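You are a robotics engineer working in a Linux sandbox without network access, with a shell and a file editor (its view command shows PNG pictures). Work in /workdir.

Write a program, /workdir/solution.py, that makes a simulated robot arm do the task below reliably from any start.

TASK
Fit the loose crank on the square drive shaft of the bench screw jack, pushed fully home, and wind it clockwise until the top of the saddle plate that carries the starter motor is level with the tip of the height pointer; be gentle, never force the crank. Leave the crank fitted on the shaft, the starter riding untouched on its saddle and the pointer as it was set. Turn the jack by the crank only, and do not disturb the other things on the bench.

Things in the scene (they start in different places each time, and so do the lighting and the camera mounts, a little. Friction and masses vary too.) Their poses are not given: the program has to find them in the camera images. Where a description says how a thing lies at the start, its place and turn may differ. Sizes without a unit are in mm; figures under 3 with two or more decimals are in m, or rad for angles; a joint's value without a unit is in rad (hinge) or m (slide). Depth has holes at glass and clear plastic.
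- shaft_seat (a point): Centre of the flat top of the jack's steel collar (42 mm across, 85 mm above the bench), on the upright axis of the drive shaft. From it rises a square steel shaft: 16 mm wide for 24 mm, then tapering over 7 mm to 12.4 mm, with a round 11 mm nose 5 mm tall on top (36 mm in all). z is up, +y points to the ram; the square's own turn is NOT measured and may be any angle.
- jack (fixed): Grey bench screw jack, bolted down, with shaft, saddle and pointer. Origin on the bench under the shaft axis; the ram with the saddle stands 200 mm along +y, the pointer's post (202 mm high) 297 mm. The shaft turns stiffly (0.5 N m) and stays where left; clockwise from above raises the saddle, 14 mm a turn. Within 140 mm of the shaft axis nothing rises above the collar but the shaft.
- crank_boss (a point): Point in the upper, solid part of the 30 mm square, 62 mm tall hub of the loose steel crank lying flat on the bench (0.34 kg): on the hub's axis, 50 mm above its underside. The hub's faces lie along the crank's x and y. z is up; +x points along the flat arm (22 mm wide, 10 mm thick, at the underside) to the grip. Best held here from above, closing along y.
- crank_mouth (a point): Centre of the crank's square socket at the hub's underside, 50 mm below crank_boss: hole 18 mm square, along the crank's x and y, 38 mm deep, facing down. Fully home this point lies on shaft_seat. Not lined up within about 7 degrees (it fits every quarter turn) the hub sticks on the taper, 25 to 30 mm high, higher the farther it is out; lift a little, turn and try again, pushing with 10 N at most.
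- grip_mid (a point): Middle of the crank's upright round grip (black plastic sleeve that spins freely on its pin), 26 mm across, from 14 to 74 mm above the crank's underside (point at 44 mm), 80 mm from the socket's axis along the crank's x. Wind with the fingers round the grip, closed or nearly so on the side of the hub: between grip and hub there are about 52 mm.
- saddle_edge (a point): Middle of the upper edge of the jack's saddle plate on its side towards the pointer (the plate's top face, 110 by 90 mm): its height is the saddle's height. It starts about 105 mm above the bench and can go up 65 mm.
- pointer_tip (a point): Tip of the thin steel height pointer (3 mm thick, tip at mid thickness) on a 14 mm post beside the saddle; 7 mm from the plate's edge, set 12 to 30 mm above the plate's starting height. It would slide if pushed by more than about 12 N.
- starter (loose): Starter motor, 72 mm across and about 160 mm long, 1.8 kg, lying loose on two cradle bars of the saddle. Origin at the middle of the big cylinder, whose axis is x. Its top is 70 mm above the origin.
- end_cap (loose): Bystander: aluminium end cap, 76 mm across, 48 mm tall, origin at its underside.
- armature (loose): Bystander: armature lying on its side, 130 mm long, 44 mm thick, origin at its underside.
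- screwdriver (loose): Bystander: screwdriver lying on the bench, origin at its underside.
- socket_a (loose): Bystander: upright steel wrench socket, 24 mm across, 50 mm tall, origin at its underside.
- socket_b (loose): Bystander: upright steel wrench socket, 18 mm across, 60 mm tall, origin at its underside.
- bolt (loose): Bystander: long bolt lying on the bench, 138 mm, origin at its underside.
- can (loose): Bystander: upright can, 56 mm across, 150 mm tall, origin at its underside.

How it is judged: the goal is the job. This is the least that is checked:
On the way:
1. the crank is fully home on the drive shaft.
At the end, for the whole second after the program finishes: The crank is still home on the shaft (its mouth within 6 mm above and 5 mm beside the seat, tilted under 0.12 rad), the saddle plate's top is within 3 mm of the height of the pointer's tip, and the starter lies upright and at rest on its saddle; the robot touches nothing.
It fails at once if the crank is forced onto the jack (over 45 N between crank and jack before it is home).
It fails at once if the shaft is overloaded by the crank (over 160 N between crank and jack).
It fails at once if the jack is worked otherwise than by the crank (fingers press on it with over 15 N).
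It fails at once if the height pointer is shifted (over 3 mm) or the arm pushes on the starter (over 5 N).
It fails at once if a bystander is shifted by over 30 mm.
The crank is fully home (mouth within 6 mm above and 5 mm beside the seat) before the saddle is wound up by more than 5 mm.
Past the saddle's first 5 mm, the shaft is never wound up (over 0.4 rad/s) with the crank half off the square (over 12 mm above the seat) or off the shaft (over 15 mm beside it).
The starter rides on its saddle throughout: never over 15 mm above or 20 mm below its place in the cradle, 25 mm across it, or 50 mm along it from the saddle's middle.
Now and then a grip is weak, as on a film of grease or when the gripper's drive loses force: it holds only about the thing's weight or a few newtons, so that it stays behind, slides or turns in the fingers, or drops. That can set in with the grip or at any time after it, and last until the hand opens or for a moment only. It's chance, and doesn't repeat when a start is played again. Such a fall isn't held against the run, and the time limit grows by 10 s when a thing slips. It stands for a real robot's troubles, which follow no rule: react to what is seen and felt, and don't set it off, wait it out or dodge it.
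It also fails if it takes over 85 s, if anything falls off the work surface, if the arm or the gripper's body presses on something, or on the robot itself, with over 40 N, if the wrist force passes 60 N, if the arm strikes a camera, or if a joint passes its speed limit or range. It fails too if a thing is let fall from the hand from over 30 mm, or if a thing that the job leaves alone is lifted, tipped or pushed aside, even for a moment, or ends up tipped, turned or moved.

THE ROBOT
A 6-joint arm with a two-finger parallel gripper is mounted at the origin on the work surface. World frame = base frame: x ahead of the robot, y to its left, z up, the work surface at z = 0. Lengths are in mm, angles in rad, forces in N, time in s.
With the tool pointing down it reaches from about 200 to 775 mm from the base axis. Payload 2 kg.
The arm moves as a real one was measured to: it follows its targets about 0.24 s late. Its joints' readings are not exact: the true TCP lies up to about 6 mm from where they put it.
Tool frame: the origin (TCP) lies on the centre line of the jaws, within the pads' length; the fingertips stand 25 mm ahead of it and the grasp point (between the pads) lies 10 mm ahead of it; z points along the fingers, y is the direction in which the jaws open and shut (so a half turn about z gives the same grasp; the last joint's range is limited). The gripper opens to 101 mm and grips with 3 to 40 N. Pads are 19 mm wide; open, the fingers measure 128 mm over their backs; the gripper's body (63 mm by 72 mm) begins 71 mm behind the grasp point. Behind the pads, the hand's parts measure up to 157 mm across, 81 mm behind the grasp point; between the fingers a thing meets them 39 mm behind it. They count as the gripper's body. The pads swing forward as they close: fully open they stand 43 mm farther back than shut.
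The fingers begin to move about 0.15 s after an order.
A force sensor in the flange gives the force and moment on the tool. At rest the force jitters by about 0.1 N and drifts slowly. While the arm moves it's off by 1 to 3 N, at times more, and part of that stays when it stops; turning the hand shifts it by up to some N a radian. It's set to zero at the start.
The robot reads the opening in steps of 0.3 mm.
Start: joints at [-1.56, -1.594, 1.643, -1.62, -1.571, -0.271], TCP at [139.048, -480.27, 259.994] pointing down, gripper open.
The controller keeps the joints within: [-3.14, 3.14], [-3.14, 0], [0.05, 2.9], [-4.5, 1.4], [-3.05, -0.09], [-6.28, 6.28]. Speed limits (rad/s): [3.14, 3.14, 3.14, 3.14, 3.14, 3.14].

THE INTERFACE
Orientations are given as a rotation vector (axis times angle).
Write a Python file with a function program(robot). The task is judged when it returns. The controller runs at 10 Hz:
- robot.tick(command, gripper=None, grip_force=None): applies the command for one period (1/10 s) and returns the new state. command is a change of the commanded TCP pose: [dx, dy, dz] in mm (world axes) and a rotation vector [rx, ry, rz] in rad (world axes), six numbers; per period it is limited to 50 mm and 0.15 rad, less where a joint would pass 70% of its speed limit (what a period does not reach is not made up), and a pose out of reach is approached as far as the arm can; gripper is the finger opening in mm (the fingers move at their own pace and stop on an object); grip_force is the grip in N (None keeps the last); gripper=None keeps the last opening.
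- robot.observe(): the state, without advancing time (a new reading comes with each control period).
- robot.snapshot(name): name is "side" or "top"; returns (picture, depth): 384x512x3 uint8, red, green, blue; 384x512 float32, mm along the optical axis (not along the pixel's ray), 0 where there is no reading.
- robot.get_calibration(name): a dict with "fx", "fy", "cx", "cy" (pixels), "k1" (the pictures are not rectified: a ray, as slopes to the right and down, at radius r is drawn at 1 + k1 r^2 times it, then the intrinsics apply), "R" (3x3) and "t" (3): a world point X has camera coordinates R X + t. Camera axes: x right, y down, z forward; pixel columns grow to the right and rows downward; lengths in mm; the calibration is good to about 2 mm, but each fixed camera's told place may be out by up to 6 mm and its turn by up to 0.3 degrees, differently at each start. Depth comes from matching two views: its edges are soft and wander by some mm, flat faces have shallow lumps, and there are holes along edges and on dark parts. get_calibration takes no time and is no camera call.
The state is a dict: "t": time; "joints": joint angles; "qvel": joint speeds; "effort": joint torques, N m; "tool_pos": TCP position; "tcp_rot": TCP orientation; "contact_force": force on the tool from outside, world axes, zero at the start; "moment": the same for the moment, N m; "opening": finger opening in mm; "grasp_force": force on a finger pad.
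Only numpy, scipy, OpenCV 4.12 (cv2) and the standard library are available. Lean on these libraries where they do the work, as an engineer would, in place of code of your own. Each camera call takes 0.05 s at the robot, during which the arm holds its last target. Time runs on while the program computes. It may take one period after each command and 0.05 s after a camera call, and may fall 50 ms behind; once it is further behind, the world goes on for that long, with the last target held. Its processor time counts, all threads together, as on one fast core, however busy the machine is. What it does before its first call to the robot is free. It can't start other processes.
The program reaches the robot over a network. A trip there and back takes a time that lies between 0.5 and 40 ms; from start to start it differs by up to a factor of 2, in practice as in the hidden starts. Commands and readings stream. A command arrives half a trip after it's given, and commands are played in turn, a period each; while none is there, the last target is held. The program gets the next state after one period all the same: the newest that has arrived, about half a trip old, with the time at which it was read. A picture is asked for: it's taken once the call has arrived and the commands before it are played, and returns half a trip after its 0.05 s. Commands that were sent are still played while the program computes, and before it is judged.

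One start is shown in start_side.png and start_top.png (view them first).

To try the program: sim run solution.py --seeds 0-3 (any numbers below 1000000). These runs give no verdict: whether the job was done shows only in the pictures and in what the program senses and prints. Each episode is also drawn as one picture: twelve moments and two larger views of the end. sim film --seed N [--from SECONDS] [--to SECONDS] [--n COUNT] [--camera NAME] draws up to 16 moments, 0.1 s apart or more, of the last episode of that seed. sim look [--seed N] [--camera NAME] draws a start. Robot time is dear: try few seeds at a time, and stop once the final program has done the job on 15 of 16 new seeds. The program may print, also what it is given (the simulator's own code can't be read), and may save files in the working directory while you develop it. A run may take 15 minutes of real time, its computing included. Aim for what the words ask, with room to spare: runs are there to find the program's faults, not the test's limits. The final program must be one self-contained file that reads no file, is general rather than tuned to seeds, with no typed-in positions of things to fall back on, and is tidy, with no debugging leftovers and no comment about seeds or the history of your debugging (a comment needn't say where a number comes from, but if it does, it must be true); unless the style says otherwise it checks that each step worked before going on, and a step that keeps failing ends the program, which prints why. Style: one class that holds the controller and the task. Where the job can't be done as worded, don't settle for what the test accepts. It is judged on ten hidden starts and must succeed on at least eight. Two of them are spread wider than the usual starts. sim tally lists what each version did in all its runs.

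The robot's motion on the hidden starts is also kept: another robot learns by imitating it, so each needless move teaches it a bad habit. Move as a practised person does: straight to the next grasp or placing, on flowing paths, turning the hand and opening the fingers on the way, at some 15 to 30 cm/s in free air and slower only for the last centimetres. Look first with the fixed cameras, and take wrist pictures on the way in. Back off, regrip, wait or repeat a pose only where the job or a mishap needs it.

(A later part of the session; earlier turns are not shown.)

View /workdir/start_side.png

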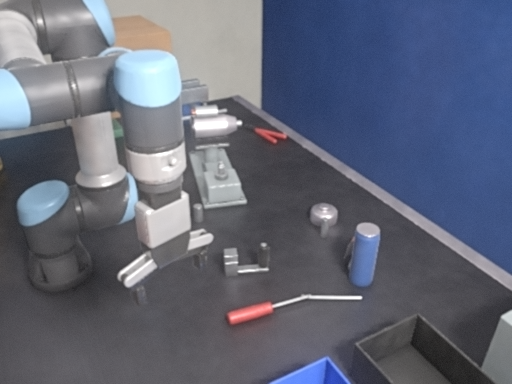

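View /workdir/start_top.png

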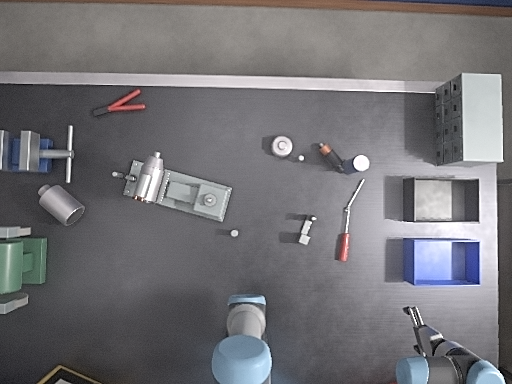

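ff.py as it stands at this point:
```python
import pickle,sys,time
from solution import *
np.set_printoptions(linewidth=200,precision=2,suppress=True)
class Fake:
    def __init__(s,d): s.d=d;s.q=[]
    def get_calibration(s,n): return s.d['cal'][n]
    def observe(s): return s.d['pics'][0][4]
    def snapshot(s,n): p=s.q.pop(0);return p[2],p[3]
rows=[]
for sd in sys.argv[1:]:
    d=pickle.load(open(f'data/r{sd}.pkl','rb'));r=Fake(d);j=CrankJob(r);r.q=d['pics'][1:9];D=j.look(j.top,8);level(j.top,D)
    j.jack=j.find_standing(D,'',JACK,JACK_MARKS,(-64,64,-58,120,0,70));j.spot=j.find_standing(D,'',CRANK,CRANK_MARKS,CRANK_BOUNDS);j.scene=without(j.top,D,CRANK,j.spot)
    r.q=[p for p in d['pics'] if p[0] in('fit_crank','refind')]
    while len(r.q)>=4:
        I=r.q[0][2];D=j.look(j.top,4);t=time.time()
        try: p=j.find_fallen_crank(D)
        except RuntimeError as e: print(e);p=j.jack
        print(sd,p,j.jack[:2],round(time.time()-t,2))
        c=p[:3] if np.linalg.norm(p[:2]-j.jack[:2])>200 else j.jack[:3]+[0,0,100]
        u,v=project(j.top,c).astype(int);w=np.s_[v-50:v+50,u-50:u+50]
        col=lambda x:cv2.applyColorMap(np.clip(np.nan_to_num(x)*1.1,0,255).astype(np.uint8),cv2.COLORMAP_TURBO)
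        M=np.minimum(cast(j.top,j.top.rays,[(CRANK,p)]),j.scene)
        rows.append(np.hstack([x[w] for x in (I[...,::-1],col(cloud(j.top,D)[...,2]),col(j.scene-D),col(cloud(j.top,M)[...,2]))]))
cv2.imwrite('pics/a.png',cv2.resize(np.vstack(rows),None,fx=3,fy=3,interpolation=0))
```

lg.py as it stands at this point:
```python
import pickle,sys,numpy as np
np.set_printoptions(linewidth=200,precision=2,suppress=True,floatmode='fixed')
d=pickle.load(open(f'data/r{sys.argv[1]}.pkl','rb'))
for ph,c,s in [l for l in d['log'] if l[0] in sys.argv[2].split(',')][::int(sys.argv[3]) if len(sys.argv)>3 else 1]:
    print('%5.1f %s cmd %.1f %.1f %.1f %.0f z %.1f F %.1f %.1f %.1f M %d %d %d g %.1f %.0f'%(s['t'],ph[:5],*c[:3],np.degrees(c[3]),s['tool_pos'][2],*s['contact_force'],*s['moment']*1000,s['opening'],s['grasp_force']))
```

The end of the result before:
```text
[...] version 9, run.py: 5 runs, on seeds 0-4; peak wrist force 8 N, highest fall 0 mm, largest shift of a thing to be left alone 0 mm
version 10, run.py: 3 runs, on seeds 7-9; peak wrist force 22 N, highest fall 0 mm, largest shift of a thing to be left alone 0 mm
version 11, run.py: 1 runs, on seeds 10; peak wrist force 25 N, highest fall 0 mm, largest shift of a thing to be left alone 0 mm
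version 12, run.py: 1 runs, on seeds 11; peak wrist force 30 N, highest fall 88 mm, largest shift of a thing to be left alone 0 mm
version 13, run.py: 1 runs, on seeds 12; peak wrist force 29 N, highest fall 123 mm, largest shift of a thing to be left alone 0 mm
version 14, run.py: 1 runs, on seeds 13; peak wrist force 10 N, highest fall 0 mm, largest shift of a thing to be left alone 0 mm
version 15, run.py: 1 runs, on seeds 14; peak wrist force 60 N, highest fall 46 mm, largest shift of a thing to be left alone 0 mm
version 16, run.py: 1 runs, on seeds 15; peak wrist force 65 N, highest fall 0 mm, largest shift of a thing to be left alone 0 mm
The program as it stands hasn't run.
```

```bash
cd /workdir && sed -n 280,528p solution.py
```

```text
        self.jack = None            # the jack's pose as the top camera sees it
        self.jack_side = None       # its position as the side camera sees it
        self.axis = None            # (x, y) of the shaft as the arm reads it
        self.spot = None            # the crank's first pose
        self.slide = 0.0            # how far the held hub lies from the TCP along the crank

    # ---------------------------------------------------------------- motion

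    def send(self, pose, gripper=None, force=None):
        rotation = Rotation.from_matrix(turn(*pose[3:]) @ turn(*self.target[3:]).T).as_rotvec()
        command = [*(pose[:3] - self.target[:3]), *rotation]
        self.target = np.array(pose, float)
        self.state = self.robot.tick(command, gripper, force)

    def hold(self, ticks, force=None):
        for _ in range(ticks):
            self.send(self.target, force=force)

    def glide(self, goal, speed=220.0, overlap=0, gripper=None, stop=None):
        """Move smoothly to goal, leaving the last `overlap` ticks to blend with the next move.

        Returns False if stop() cut the move short.
        """
        way = goal - self.target - sum(sum(leg) for leg in self.legs)
        seconds = 0.15 + max(np.linalg.norm(way[:3]) / speed, np.linalg.norm(way[3:]) / 0.9)
        phase = np.linspace(0, np.pi, int(np.ceil(seconds / DT)) + 1)
        self.legs.append(list(np.outer(-np.diff(np.cos(phase)) / 2, way)))
        while max(map(len, self.legs), default=0) > overlap:
            self.send(self.target + sum(leg.pop(0) for leg in self.legs), gripper)
            self.legs = [leg for leg in self.legs if leg]
            if stop and stop():
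                self.legs = []
                return False
        return True

    def lower(self, goal, speed, limit=7.0):
        """Glide down to goal. If something is in the way, stay where it was met and return False."""
        rest = self.feel()[2]
        if self.glide(goal, speed, stop=lambda: self.feel()[2] - rest > limit):
            return True
        self.send(self.at_height(self.state["tool_pos"][2]))
        return False

    def at_height(self, z):
        return np.r_[self.target[:2], z, self.target[3:]]

    def face(self, yaw):
        """A half turn of the hand gives the same grasp: count its yaw so that it turns the short way to this one."""
        swing = wrap(yaw - self.target[3], np.pi)
        last_joint = self.state["joints"][5] - swing
        if abs(last_joint) > 3.8:
            swing += np.sign(last_joint) * np.pi
        self.target[4:] *= np.sign(np.cos(yaw - swing - self.target[3]))
        self.target[3] = yaw - swing

    def feel(self):
        """Force on the fingers. Its level part is taken from the moments, which drift far less."""
        moment = self.state["moment"]
        return np.array([-moment[1] / LEVER, moment[0] / LEVER, self.state["contact_force"][2]])

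    def touch(self, travel):
        """Creep down until the fingertips meet something. Returns the TCP's height there, or None."""
        floor, forces = self.target[2] - travel, [self.feel()]
        while self.target[2] > floor:
            self.send(self.at_height(min(self.target[2], self.state["tool_pos"][2] - 1.1)))
            change = self.feel() - np.median(forces[-6:], 0)
            forces.append(self.feel())
            if change[2] > 2.2 or (change[2] > 1 and np.linalg.norm(change[:2]) > 0.3):
                return self.state["tool_pos"][2] + change[2] / STIFFNESS
        return None

    def between_fingers(self, width):
        return -3.5 < self.state["opening"] - width < 2.5

    def holding(self, width):
        return self.between_fingers(width) and self.state["grasp_force"] > SQUEEZE / 2

    def close_on(self, width):
        """Close gently, giving way to the finger that touches first; True if a thing this wide is held."""
        rest, across = self.feel(), turn(*self.target[3:])[:, 1]
        for gap in (14, 11, 8.5, 6.5, 5, 3.5, 2, 0.5, -1, -3):
            step = np.clip(0.7 * deadband((self.feel() - rest) @ across, 0.3), -0.6, 0.6)
            self.send(moved(self.target, [0, step, SWING / 2 * (gap < 0)]), width + gap, PINCH)
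        for _ in range(6):
            self.send(self.target, 0.0, SQUEEZE)
            if self.state["grasp_force"] > 0.75 * SQUEEZE:
                break
        return self.holding(width)

    def let_go(self):
        for _ in range(12):
            self.send(self.target, OPEN)
            if self.state["opening"] > 38:
                return
        raise RuntimeError("the fingers do not open")

    def grasp(self, width):
        """Close on a thing, a second time if it is between the fingers but the grip is weak."""
        if not self.close_on(width) and self.between_fingers(width):
            self.let_go()
            self.close_on(width)
        return self.holding(width)

    def withdraw(self, distance, overlap=0):
        """Let go and draw the hand back along its fingers."""
        self.let_go()
        self.glide(moved(self.target, [0, 0, distance]), overlap=overlap)

    # ------------------------------------------------------------ perception

    def look(self, cam, count):
        """Mean of several depth pictures; nan where there is no reading."""
        frames = np.array([self.robot.snapshot(cam.name)[1] for _ in range(count)])
        self.state = self.robot.observe()
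        readings = (frames > 0).sum(0)
        return np.where(readings > 0, frames.sum(0, dtype=float) / np.maximum(readings, 1), np.nan)

    def find_standing(self, depth, name, solids, marks, bounds):
        """Pose of a thing that stands on the bench."""
        def pose(p):
            return np.r_[p[:2], 0, p[2], 0, 0]

        guess, error = search(self.top, depth, marks)
        if error > 9:
            raise RuntimeError(f"the {name} is not to be seen")
        best, _ = fit(self.top, depth, corners(bounds, pose(guess)), lambda p: [(solids, pose(p))], guess, [2, 2, 0.03])
        return pose(best)

    def find_saddle(self, depth, height):
        """The saddle's height, from the starter that it carries, and how well the picture agrees."""
        def model(p):
            return [(SADDLE, moved(self.jack, [0, 0, p[2]])), (STARTER, moved(self.jack, p))]

        region = corners((-45, 45, 165, 235, height + 45, height + 121), self.jack)
        best, agreement = fit(self.top, depth, region, model, [0, 0, height], [2, 2, 1])
        return best[2], agreement

    def find_pointer(self, depth):
        """Pose of the pointer's clamp. The blade is few pixels wide, so its height is good to several mm only."""
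        def model(p):
            return [(POST, moved(self.jack, [*p[:2], 0])), (POINTER, moved(self.jack, p)),
                    (SADDLE + STARTER, moved(self.jack, [0, 0, SADDLE_Z]))]

        region = corners((-10, 10, POST_Y - 25, POST_Y + 7, SADDLE_Z + 20, POST_Z), self.jack)
        best, agreement = fit(self.top, depth, region, model, [0, POST_Y, SADDLE_Z + np.mean(RISE)], [2, 2, 2])
        if agreement < 0.7:
            raise RuntimeError("the pointer is not to be seen")
        return moved(self.jack, [*best[:2], SADDLE_Z + np.clip(best[2] - SADDLE_Z, *RISE)])

    def find_fallen_crank(self, depth):
        """Pose of the crank, however it lies, from what stands out of the scene without it."""
        xyz = cloud(self.top, depth)
        arm = ndimage.binary_dilation(xyz[..., 2] > 210, iterations=6)
        scene = ndimage.minimum_filter(self.scene, 3)
        new = ndimage.binary_opening((scene - fill(depth, np.isnan(depth)) > 4.5) & ~arm, np.ones((3, 3)))
        new &= (xyz[..., 2] > 4) & (np.hypot(xyz[..., 0], xyz[..., 1]) < REACH)
        groups = ndimage.label(ndimage.binary_dilation(new, iterations=6))[0]
        new &= groups == np.bincount(groups[new], minlength=1).argmax()
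        if new.sum() < 70:
            raise RuntimeError("the crank was lost and is not to be seen")
        points = xyz[new & (np.hypot(*np.gradient(depth)) < 10)]
        middle = points.mean(0)
        length = np.linalg.svd(points - middle, full_matrices=False)[2][0]
        win = window(self.top, xyz[new], 16)

        def error(pose):
            drawn = np.minimum(cast(self.top, self.top.rays[win], [(CRANK, pose)]), self.scene[win])
            return np.nanmean(np.minimum(abs(cv2.GaussianBlur(drawn, (0, 0), self.top.blur) - depth[win]), 15))

        def distances(pose):
            return surface_distance((points - pose[:3]) @ turn(*pose[3:]), CRANK)

        poses = []
        for x, y, z in (length, -length):
            for roll in np.arange(-3, 5) * np.pi / 4:
                guess = moved(np.r_[middle - [0, 0, 15], np.arctan2(y, x), -np.arcsin(z), roll], [-35, 0, -32])
                poses.append(optimize.least_squares(distances, guess, x_scale=[1, 1, 1, 0.02, 0.02, 0.02],
                                                    loss="soft_l1", f_scale=2, max_nfev=15).x)
        guess = min(poses, key=error)
        pose, agreement = fit(self.top, depth, corners(CRANK_BOUNDS, guess),
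                              lambda p: [(CRANK, p), (JACK, self.jack)], guess, [2, 2, 2, 0.04, 0.04, 0.04], (3,))
        if agreement < 0.7:
            raise RuntimeError("the crank was lost and the way it lies is unclear")
        return np.r_[pose[:3], Rotation.from_matrix(turn(*pose[3:])).as_euler("ZYX")]

    def free_place(self):
        """(x, y) of a clear patch of bench, on the way back to where the crank first lay."""
        xyz = cloud(self.top, self.scene)
        room = ndimage.distance_transform_edt(abs(xyz[..., 2]) < 7.5) * self.top.eye[2] / self.top.fx
        xy = xyz[..., :2]
        way = np.linalg.norm(xy - self.target[:2], axis=-1) + 0.7 * np.linalg.norm(xy - self.spot[:2], axis=-1)
        cost = way - 10 * np.minimum(room, 115) + 10 * abs(deadband(np.linalg.norm(xy, axis=-1) - 510, 130))
        return xy.reshape(-1, 2)[cost.argmin()]

    def sight_wrist(self):
        """Tie the top camera to the arm's readings by the wrist, which stands over the TCP."""
        depth = self.look(self.top, 1)
        wrist = moved(np.r_[self.state["tool_pos"], self.state["joints"][0], 0, 0], [-WRIST_INSET, 0, 0])
        shift, agreement = fit(self.top, depth, corners((-30, 30, -30, 30, 360, 368), wrist),
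                               lambda p: [(WRIST, wrist + np.r_[p, 0, 0, 0])], self.shift, [2, 2, 2])
        if agreement > 0.6 and np.linalg.norm(shift) < 25:
            self.shift[:2] = shift[:2]

    def sight_held_crank(self):
        """Place the shaft and the held hub by the side camera too. False if the crank has slipped in the fingers."""
        depth = self.look(self.side, 2)
        jack, _ = fit(self.side, depth, corners((-64, 64, -58, 50, 0, 70), self.jack),
                      lambda p: [(JACK, np.r_[p, self.jack[2:]])], self.jack[:2], [2, 2], (6, 3))
        self.jack_side = jack
        hand = np.r_[self.state["tool_pos"] + self.shift, self.target[3:]]
        hand[:2] += jack - self.jack[:2]
        seen, _ = fit(self.side, depth, corners((-18, 18, -36, 36, 100, 150), hand),
                      lambda p: [(HAND, np.r_[p, hand[2:]])], hand[:2], [2, 2], (4,))
        self.axis = self.jack[:2] - self.shift[:2] - np.clip((seen - hand[:2]) / 2, -3, 3)
        hand[:2] = seen

        def model(p):
            pads = moved(hand, [p[0], 0, -PADS]) + [0, 0, 0, 0, p[1], 0]
            return [(HAND, hand), (CRANK, moved(pads, [0, 0, PADS - HOLD]))]

        region = corners(CRANK_BOUNDS, moved(hand, [0, 0, -HOLD]))
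        (slide, pitch), agreement = fit(self.side, depth, region, model, [0, 0], [2, 0.03])
        self.slide = deadband(slide - (HOLD - PADS) * deadband(pitch, 0.03), 0.7)
        return agreement > 0.75 and abs(pitch) < 0.075 and abs(slide) < 8

    def sight_fitted_crank(self, near):
        """The angle of the crank on the shaft, given a rough one; None unless it is seen to be home."""
        depth = self.look(self.side, 2)

        def pose(p):
            return np.r_[self.jack_side, SEAT_Z + p[1], p[0], 0, 0]

        angles = near + np.linspace(-1.2, 1.2, 61)
        marks = np.array([[moved(pose([a, 0]), [THROW, 0, z])[:3] for z in (25, 38, 51, 64)] for a in angles])
        u, v = np.rint(project(self.side, marks)).astype(int).T
        gaps = np.linalg.norm(cloud(self.side, depth)[v.T, u.T] - marks, axis=-1)
        cost = ndimage.gaussian_filter1d(np.fmin(abs(gaps - 13), 30).mean(1), 1.5)
        guess = [angles[cost.argmin()], 0]
        (angle, height), agreement = fit(self.side, depth, corners(CRANK_BOUNDS, pose(guess)),
                                         lambda p: [(CRANK, pose(p))], guess, [0.03, 2])
        return angle if agreement > 0.6 and height < 6 else None

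    # ------------------------------------------------------ fitting the crank

    def hand_on(self, crank, height):
        """Hand pose on the hub's axis, this far from the underside of a crank that the top camera sees."""
        return moved(crank, [0, 0, height]) - np.r_[self.shift, 0, 0, 0]

    def pick(self, crank):
```

```bash
cd /workdir && tail -1 xx.py; cat last.txt; ls -t pics | head -5; sim film --seed 14 --from 12 --to 24 --n 8 --camera side
```

```text
FAULTS=[('press',45,'weak'),('wind',12,'weak'),('wind',14,5)];SHORT=''
seed 15: stopped at 19.88 s: the force at the wrist passed 60 N (19.88 s, 0.66 s of it while the program computed)
  peaks (forces smoothed over 0.04 s; joint_speed as a share of its limit): {'wrist_N': 64.66, 'joint_speed': 0.54}
  printed:
    0.8-0.8 find_standing [502.33  42.21   0.    -0.28   0.     0.  ] 
    0.8-0.9 find_standing [ 599.61 -168.47    0.      0.37    0.      0.  ] 
    0.9-1.0 find_pointer [579.85 329.96 130.62  -0.28   0.     0.  ] 
    1.0-1.0 find_saddle (104.0648411103996, 0.9964757709251101) 
    3.9-4.0 sight_wrist None [ 5.56 -0.04  0.  ]
    4.0-4.7 lower True 
    4.7-5.8 close_on True [ 594.26 -169.  ]
    1.1-5.8 pick True 
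    7.8-7.9 sight_wrist None [ 5.26 -0.82  0.  ]
    7.9-8.2 sight_held_crank True ((array([-1.28, -0.01]), 0.91), array([497.14,  42.97]))
    5.8-8.2 carry True 
    8.2-8.9 lower True 
    FAULT weak 13.2917
    8.9-13.4 press 10.458074895199218 (array([497.01,  42.64]), -15)
    8.2-13.4 seat False 
    13.6-14.1 withdraw None 
    16.7-17.0 find_fallen_crank [459.59  32.25  42.36   0.39  -0.93   2.52] ((array([459.59,  32.25,  42.36,   3.53,  -2.21,  -0.62]), 0.88), array([497.01,  42.64]))
    peak {'pick': 3, 'lower': 5, 'close_on': 7, 'carry': 5, 'press': 5, 'fit_crank': 8, 'withdraw': 4, 'roll_up': 6}
seed 15 drawn, picture: /workdir/pics/film_32_15.png
1 run
film_32_15.png
film_31_14.png
film_30_13.png
part_1_10.png
film_29_12.png
picture: /workdir/pics/part_2_14.png
```

View /workdir/pics/part_2_14.png

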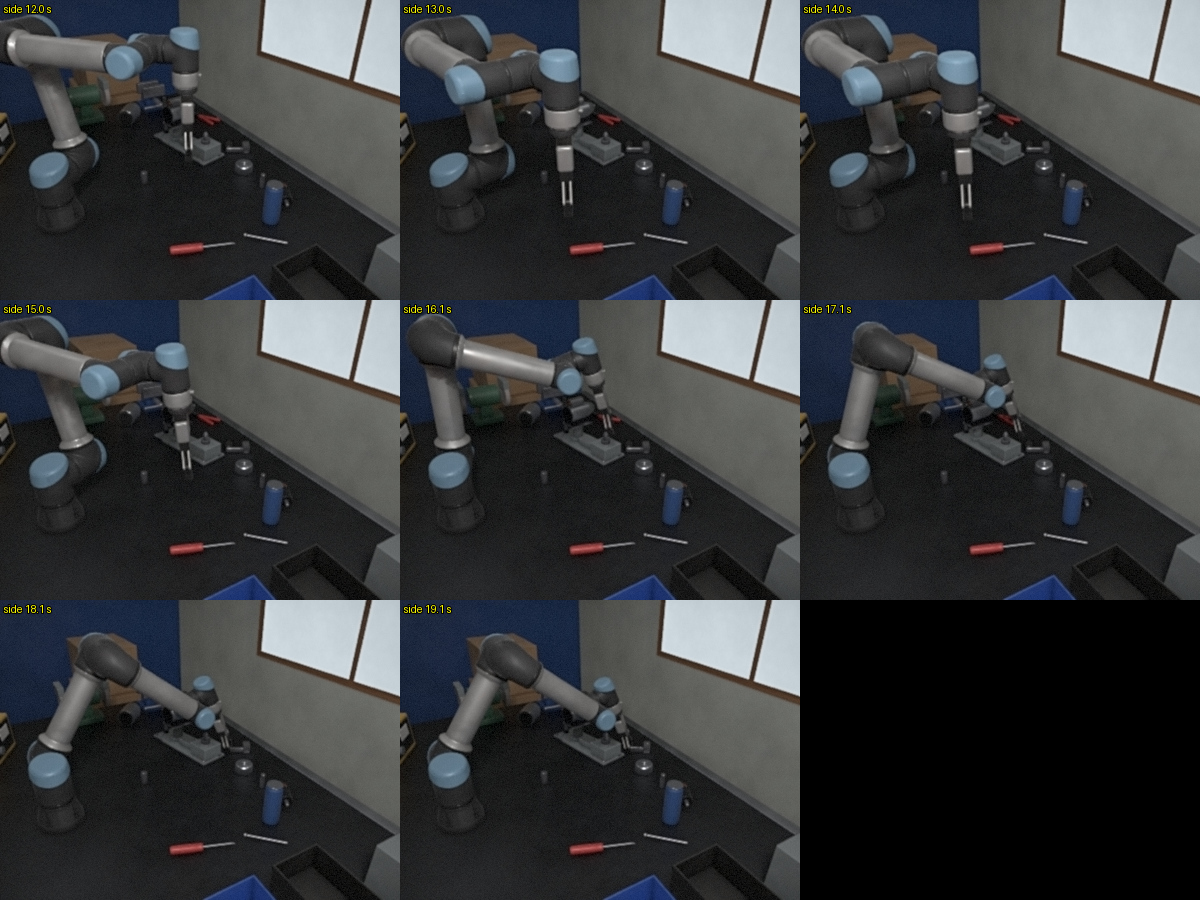

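```bash
cd /workdir && . fn.sh; f 14 "[('press',1,5)]" find_fallen_crank | tail -12;  f 15 "[('press',17,9)]" find_fallen_crank | tail -12; python3 ff.py 14 15
```

View /workdir/pics/a.png

```text
    8.1-8.2 sight_wrist None [-1.77  7.29  0.  ]
    8.2-8.4 sight_held_crank True ((array([2.02, 0.03]), 0.94), array([652.16, 125.76]))
    4.8-8.4 carry True 
    8.4-9.1 lower True 
    FAULT 5 9.1083
    9.1-9.3 press 40.694799486364076 (array([652.16, 125.76]), -24)
    8.4-9.3 seat False 
    9.5-9.9 withdraw None 
    STOPPED test over
    peak {'pick': 3, 'lower': 5, 'close_on': 4, 'carry': 7, 'press': 4, 'fit_crank': 4, 'withdraw': 2}
seed 14 drawn, picture: /workdir/pics/film_33_14.png
1 run
    7.8-7.9 sight_wrist None [ 5.26 -0.82  0.  ]
    7.9-8.2 sight_held_crank True ((array([-1.28, -0.01]), 0.91), array([497.14,  42.97]))
    5.8-8.2 carry True 
    8.2-8.9 lower True 
    FAULT 9 10.4917
    8.9-10.7 press 33.059908691471435 (array([497.14,  42.97]), -15)
    8.2-10.7 seat False 
    10.9-11.4 withdraw None 
    STOPPED test over
    peak {'pick': 3, 'lower': 5, 'close_on': 7, 'carry': 5, 'press': 4, 'fit_crank': 5, 'withdraw': 4}
seed 15 drawn, picture: /workdir/pics/film_34_15.png
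1 run
the crank was lost and is not to be seen
14 [649.78 132.55   0.     0.22   0.     0.  ] [649.78 132.55] 0.02
15 [500.02  42.94   3.01  -0.22  -1.52   3.11] [502.33  42.21] 0.26
```

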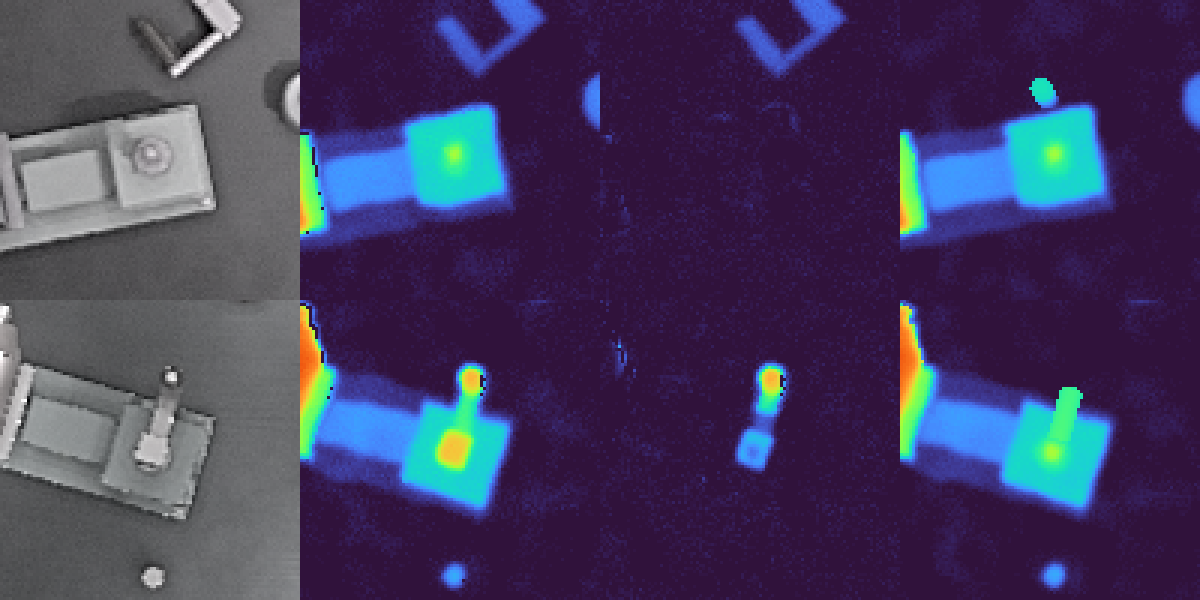

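```bash
cd /workdir && ls -la solution.py data/r1[0-5].pkl && wc -l solution.py && python3 lg.py 15 press | tail -22; python3 lg.py 13 carry,set_down,lower,close_on 4 | head -80
```

```bash
cd /workdir && sim film --seed 15 --from 10.3 --to 12 --n 6 --camera side
```

```text
-rw-r--r-- 1 agent agent 24955620 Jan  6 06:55 data/r10.pkl
-rw-r--r-- 1 agent agent 30451019 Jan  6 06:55 data/r11.pkl
-rw-r--r-- 1 agent agent 30460987 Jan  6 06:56 data/r12.pkl
-rw-r--r-- 1 agent agent 30572191 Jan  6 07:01 data/r13.pkl
-rw-r--r-- 1 agent agent 23477262 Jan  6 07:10 data/r14.pkl
-rw-r--r-- 1 agent agent 23481337 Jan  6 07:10 data/r15.pkl
-rw-r--r-- 1 agent agent    38990 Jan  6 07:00 solution.py
780 solution.py
  9.0 press cmd 497.7 42.8 180.0 -15 z 184.4 F -0.2 -3.5 -2.7 M 77 116 108 g 29.1 36
  9.1 press cmd 497.7 42.8 180.0 -15 z 182.0 F 0.5 -2.8 -2.8 M 78 97 89 g 29.1 36
  9.2 press cmd 497.7 42.8 180.0 -15 z 180.7 F 0.1 -3.3 -2.2 M 79 105 102 g 29.1 36
  9.3 press cmd 497.7 42.8 179.4 -15 z 180.2 F 0.0 -3.5 -2.2 M 80 105 94 g 29.1 36
  9.4 press cmd 497.7 42.8 178.9 -15 z 179.8 F -0.2 -3.3 -2.9 M 89 89 94 g 29.1 36
  9.5 press cmd 497.7 42.8 178.5 -15 z 179.4 F -0.3 -3.4 -2.5 M 81 93 97 g 29.1 36
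  9.6 press cmd 497.7 42.8 178.1 -15 z 178.9 F -0.0 -3.1 -3.0 M 79 92 83 g 29.1 36
  9.7 press cmd 497.7 42.8 177.6 -15 z 178.4 F -0.4 -3.0 -3.1 M 78 90 89 g 29.1 36
  9.8 press cmd 497.7 42.8 177.1 -15 z 178.0 F -0.3 -3.6 -2.5 M 87 79 90 g 29.1 36
  9.9 press cmd 497.7 42.8 176.7 -15 z 177.6 F -0.2 -3.2 -2.7 M 67 90 81 g 29.1 36
 10.0 press cmd 497.7 42.8 176.3 -15 z 177.1 F 0.0 -3.1 -2.1 M 72 110 97 g 29.1 36
 10.1 press cmd 497.7 42.8 175.8 -15 z 176.7 F -0.3 -2.6 -1.6 M 65 110 81 g 29.1 36
 10.2 press cmd 497.7 42.8 175.5 -15 z 176.2 F -0.1 -2.8 -2.2 M 52 107 76 g 29.1 36
 10.3 press cmd 497.7 42.8 174.9 -15 z 175.8 F -0.1 -2.7 -2.2 M 53 98 81 g 29.1 36
 10.4 press cmd 497.7 42.8 174.5 -15 z 175.4 F -0.5 -2.7 -2.4 M 63 96 73 g 29.1 36
 10.5 press cmd 497.7 42.8 174.1 -15 z 174.9 F -0.1 -2.4 -2.4 M 64 104 80 g 29.1 36
 10.6 press cmd 497.7 42.8 173.6 -15 z 174.5 F 0.2 -2.9 -2.4 M 81 100 93 g 29.1 36
 10.7 press cmd 497.7 42.8 173.2 -15 z 174.1 F -0.1 -4.2 -0.6 M -71 54 100 g 30.4 0
  4.1 lower cmd 567.8 -101.1 107.3 -9 z 116.9 F 1.5 -2.5 -0.3 M -11 5 65 g 53.9 0
  4.5 lower cmd 565.1 -102.4 65.6 -9 z 92.5 F 2.1 -2.5 0.6 M -12 11 41 g 53.9 0
  4.9 close cmd 564.4 -102.7 55.3 -9 z 59.6 F 2.1 -2.1 -0.3 M -21 4 50 g 52.0 0
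  5.3 close cmd 564.4 -102.7 55.3 -9 z 55.5 F 1.3 -1.9 0.5 M -10 24 48 g 35.2 0
  5.7 close cmd 564.2 -103.9 56.0 -9 z 55.5 F 1.2 -3.8 0.6 M -621 153 -12 g 30.4 5
  6.1 carry cmd 564.2 -103.9 93.8 -9 z 61.3 F 1.8 -1.4 -4.2 M 0 70 34 g 29.1 36
  6.5 carry cmd 562.0 -89.4 189.3 -10 z 131.5 F 3.4 -2.9 -3.7 M -103 49 49 g 29.1 36
  6.9 carry cmd 547.4 4.7 207.0 -12 z 198.8 F -0.1 -2.4 -3.4 M -119 54 52 g 29.1 36
  7.3 carry cmd 532.7 98.8 207.0 -15 z 206.4 F 0.6 -1.5 -3.4 M 91 100 36 g 29.1 36
  7.9 set_d cmd 537.2 73.0 209.1 -15 z 207.2 F 1.3 -1.2 -2.4 M -50 97 45 g 31.7 3
  8.3 set_d cmd 554.8 -31.3 214.9 -15 z 211.0 F 0.9 -0.8 -4.1 M 11 1 33 g 29.7 4
  8.7 set_d cmd 561.0 -67.9 171.0 -15 z 208.2 F 1.3 -2.3 -2.2 M -203 -6 38 g 29.7 4
  9.1 lower cmd 561.0 -67.9 124.6 -15 z 143.6 F 0.9 -2.5 -4.0 M -37 -3 41 g 29.7 4
  9.5 lower cmd 561.0 -67.9 116.5 -15 z 122.7 F 0.9 -1.8 -2.9 M -10 5 46 g 29.7 4
  9.9 set_d cmd 561.0 -67.9 117.9 -15 z 114.0 F 1.4 -1.6 -0.5 M 95 150 39 g 29.7 3
 10.3 lower cmd 556.0 -66.6 113.4 -15 z 116.3 F 1.4 -1.6 -2.8 M -15 -12 36 g 29.7 3
 10.7 lower cmd 542.5 -63.0 101.0 -15 z 109.5 F -0.6 -1.0 6.1 M 333 792 46 g 29.7 4
 11.1 lower cmd 524.4 -58.1 84.5 -15 z 95.1 F -2.6 -0.0 4.5 M 415 1158 55 g 29.7 4
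 11.5 lower cmd 507.0 -53.4 68.6 -15 z 78.2 F 0.7 -1.3 -2.5 M 85 90 74 g 29.7 3
 11.9 lower cmd 495.3 -50.3 57.9 -15 z 64.3 F 5.5 -2.2 5.1 M 5 -1084 29 g 29.7 4
 12.3 set_d cmd 492.4 -49.5 55.3 -15 z 57.2 F 5.3 -2.0 5.3 M -94 -1212 45 g 30.0 4
 13.0 close cmd 492.4 -49.5 55.3 -15 z 55.3 F 1.9 -2.2 0.1 M -6 4 51 g 42.0 0
 13.4 close cmd 492.4 -49.5 55.3 -15 z 55.3 F 1.7 -2.3 0.4 M -6 16 53 g 33.9 0
 13.8 close cmd 492.4 -49.5 56.0 -15 z 55.6 F 0.1 -1.5 2.0 M 102 506 45 g 29.1 34
 14.2 carry cmd 492.4 -49.5 118.4 -15 z 71.5 F 0.9 -0.3 -4.8 M -6 74 35 g 29.1 36
 14.6 carry cmd 500.3 -16.0 202.4 -15 z 154.5 F 2.7 -3.7 -3.9 M -174 73 56 g 29.1 36
 15.0 carry cmd 522.6 79.7 207.0 -15 z 203.1 F 1.6 -2.3 -4.3 M -27 60 47 g 29.1 36
 15.4 carry cmd 530.5 113.3 207.0 -15 z 206.6 F 2.0 -0.4 -2.4 M 175 39 54 g 29.1 36
 16.1 lower cmd 531.4 112.9 201.9 -15 z 206.4 F 1.4 -1.9 -2.8 M 0 68 48 g 29.1 36
 16.5 lower cmd 535.1 111.3 181.3 -15 z 192.9 F 0.8 -0.9 -2.9 M 0 58 48 g 29.1 36
 19.8 set_d cmd 535.1 111.0 201.4 -15 z 174.7 F 1.8 -2.2 -3.8 M -32 -97 45 g 30.0 3
 20.2 set_d cmd 544.1 49.2 210.5 -15 z 204.6 F 0.8 -0.7 -2.4 M 164 9 34 g 29.7 4
 20.6 set_d cmd 558.5 -50.8 216.0 -15 z 212.3 F 1.6 -2.1 -3.3 M -56 -9 38 g 29.7 4
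 21.0 set_d cmd 561.0 -67.9 148.0 -15 z 196.2 F 1.7 -3.0 -2.8 M -145 -2 42 g 29.7 4
 21.4 lower cmd 561.0 -67.9 123.6 -15 z 133.6 F 0.5 -2.4 -3.3 M -10 18 46 g 29.7 4
 21.8 lower cmd 561.0 -67.9 113.0 -15 z 120.3 F 2.3 -2.2 -3.0 M -25 1 39 g 29.7 4
 22.2 lower cmd 561.0 -67.9 95.1 -15 z 106.5 F -0.3 -1.2 5.2 M 274 816 45 g 30.0 4
 22.6 lower cmd 559.5 -67.5 105.1 -15 z 104.6 F 1.2 -1.9 -3.4 M -24 -32 33 g 30.0 4
 23.0 lower cmd 548.3 -64.5 94.9 -15 z 101.5 F 1.5 -1.9 -2.7 M -2 26 39 g 30.0 4
 23.4 lower cmd 530.7 -59.7 78.8 -15 z 89.2 F -1.7 -1.1 2.8 M 348 1147 64 g 30.0 4
 23.8 lower cmd 514.0 -55.2 63.6 -15 z 72.7 F 1.4 -1.6 -2.4 M 29 69 40 g 30.0 3
 24.2 lower cmd 505.3 -52.9 55.6 -15 z 59.9 F 1.8 -1.9 -3.1 M -50 -112 44 g 29.7 3
 24.9 close cmd 504.9 -52.8 55.3 -15 z 55.3 F 0.8 -2.2 -0.3 M -11 -2 46 g 53.9 0
 25.3 close cmd 504.9 -52.8 55.3 -15 z 55.3 F 1.1 -2.2 -0.3 M -13 3 46 g 37.1 0
 25.7 close cmd 504.9 -52.8 55.6 -15 z 55.3 F 1.1 -2.3 -0.2 M -11 1 60 g 30.7 0
 26.1 carry cmd 504.9 -52.8 73.7 -15 z 56.7 F 0.7 -2.2 -4.2 M 0 37 37 g 29.1 36
 26.5 carry cmd 505.6 -48.7 169.2 -15 z 108.3 F 2.1 -2.1 -3.4 M -24 58 51 g 29.1 36
 26.9 carry cmd 518.6 30.4 207.0 -15 z 189.8 F 1.8 -3.1 -1.6 M -142 65 35 g 29.1 36
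 27.3 carry cmd 531.7 109.5 207.0 -15 z 206.1 F 2.7 -1.6 -3.8 M 94 19 41 g 29.1 36
 27.7 carry cmd 532.3 113.6 207.0 -15 z 206.6 F 1.8 -2.3 -3.4 M 63 58 48 g 29.1 36
 28.6 set_d cmd 542.3 50.9 210.5 -15 z 207.6 F 2.6 -1.0 -2.9 M 174 85 37 g 29.1 36
 29.1 set_d cmd 558.3 -50.6 216.0 -15 z 212.5 F 1.5 -2.2 -1.7 M -49 26 44 g 29.1 36
 29.4 set_d cmd 561.0 -67.9 148.0 -15 z 196.1 F 1.3 -2.4 -2.5 M -126 33 26 g 29.1 36
 29.9 lower cmd 561.0 -67.9 123.6 -15 z 133.6 F 1.7 -1.7 -4.6 M -6 40 47 g 29.1 36
 30.2 lower cmd 561.0 -67.9 113.0 -15 z 120.2 F 1.8 -2.2 -2.5 M 0 61 58 g 29.1 36
 30.6 lower cmd 561.0 -67.9 95.1 -15 z 106.3 F 0.8 -2.1 -2.7 M -2 63 59 g 29.1 36
 31.1 lower cmd 561.0 -67.9 75.7 -15 z 87.5 F 1.0 -2.3 -2.5 M 0 70 47 g 29.1 36
 31.4 lower cmd 561.0 -67.9 60.8 -15 z 69.5 F 1.4 -2.5 -3.4 M 5 49 63 g 29.1 36
 31.9 lower cmd 561.0 -67.9 55.3 -15 z 57.9 F 1.2 -2.3 -3.0 M 2 58 39 g 29.1 36
 32.5 close cmd 561.0 -67.9 55.3 -15 z 55.3 F 2.4 -2.0 0.6 M -17 10 41 g 52.0 0
 33.0 close cmd 561.0 -67.9 55.3 -15 z 55.3 F 1.9 -1.8 0.7 M -3 27 39 g 35.2 0
 33.4 close cmd 561.0 -67.9 56.0 -15 z 55.4 F 2.0 -2.0 -0.6 M -16 25 48 g 29.7 6
 33.8 carry cmd 561.0 -67.9 93.7 -15 z 61.3 F 2.1 -1.5 -4.1 M -15 0 23 g 29.1 36
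 34.1 carry cmd 558.3 -50.6 189.3 -15 z 131.5 F 3.0 -2.8 -2.2 M -125 4 41 g 29.1 37
 34.5 carry cmd 542.2 50.6 207.0 -15 z 198.7 F 1.7 -1.9 -1.3 M -103 31 47 g 29.1 37
 35.0 carry cmd 532.3 113.2 207.0 -15 z 206.4 F 0.2 -1.7 -2.4 M 169 54 36 g 29.1 37
 35.9 set_d cmd 533.0 108.8 207.2 -15 z 206.7 F 1.5 -1.5 -3.1 M 21 49 42 g 29.1 37
 36.3 set_d cmd 546.7 22.7 212.0 -15 z 208.5 F 0.0 -0.0 -2.7 M 149 77 39 g 29.1 37
 36.7 set_d cmd 560.3 -63.5 210.6 -15 z 213.7 F 1.6 -1.0 -2.3 M -120 27 28 g 29.1 37
 37.1 set_d cmd 561.0 -67.9 131.2 -15 z 178.5 F 0.5 -1.3 -2.3 M -72 39 36 g 29.1 37
 37.5 lower cmd 561.0 -67.9 121.9 -15 z 128.3 F 1.5 -2.2 -4.1 M -4 54 20 g 29.1 37
 37.9 lower cmd 561.0 -67.9 109.0 -15 z 117.4 F 1.1 -2.3 -2.8 M -8 45 54 g 29.1 37
 38.3 lower cmd 561.0 -67.9 90.1 -15 z 101.9 F 1.9 -1.8 -3.3 M -9 44 42 g 29.1 37
 38.7 lower cmd 561.0 -67.9 71.3 -15 z 82.7 F 1.5 -2.3 -3.3 M 4 35 31 g 29.1 37
 39.1 lower cmd 561.0 -67.9 58.4 -15 z 65.8 F 1.7 -1.7 -3.1 M 0 52 53 g 29.1 37
 39.5 set_d cmd 561.0 -67.9 60.1 -15 z 57.8 F 1.6 -2.3 -2.7 M -46 -157 45 g 29.7 6
 39.9 set_d cmd 558.9 -67.4 55.3 -15 z 57.1 F -0.1 -1.6 -1.7 M 84 271 62 g 29.7 6
 40.6 close cmd 558.9 -67.4 55.3 -15 z 55.3 F 1.8 -2.4 0.3 M -7 9 48 g 42.0 0
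 41.0 close cmd 558.9 -67.4 55.3 -15 z 55.3 F 1.9 -2.1 0.2 M -11 5 46 g 33.9 0
 41.4 close cmd 558.9 -67.4 56.0 -15 z 55.6 F 0.1 -1.7 0.9 M 32 395 50 g 29.1 34
```

```text
picture: /workdir/pics/part_3_15.png
```

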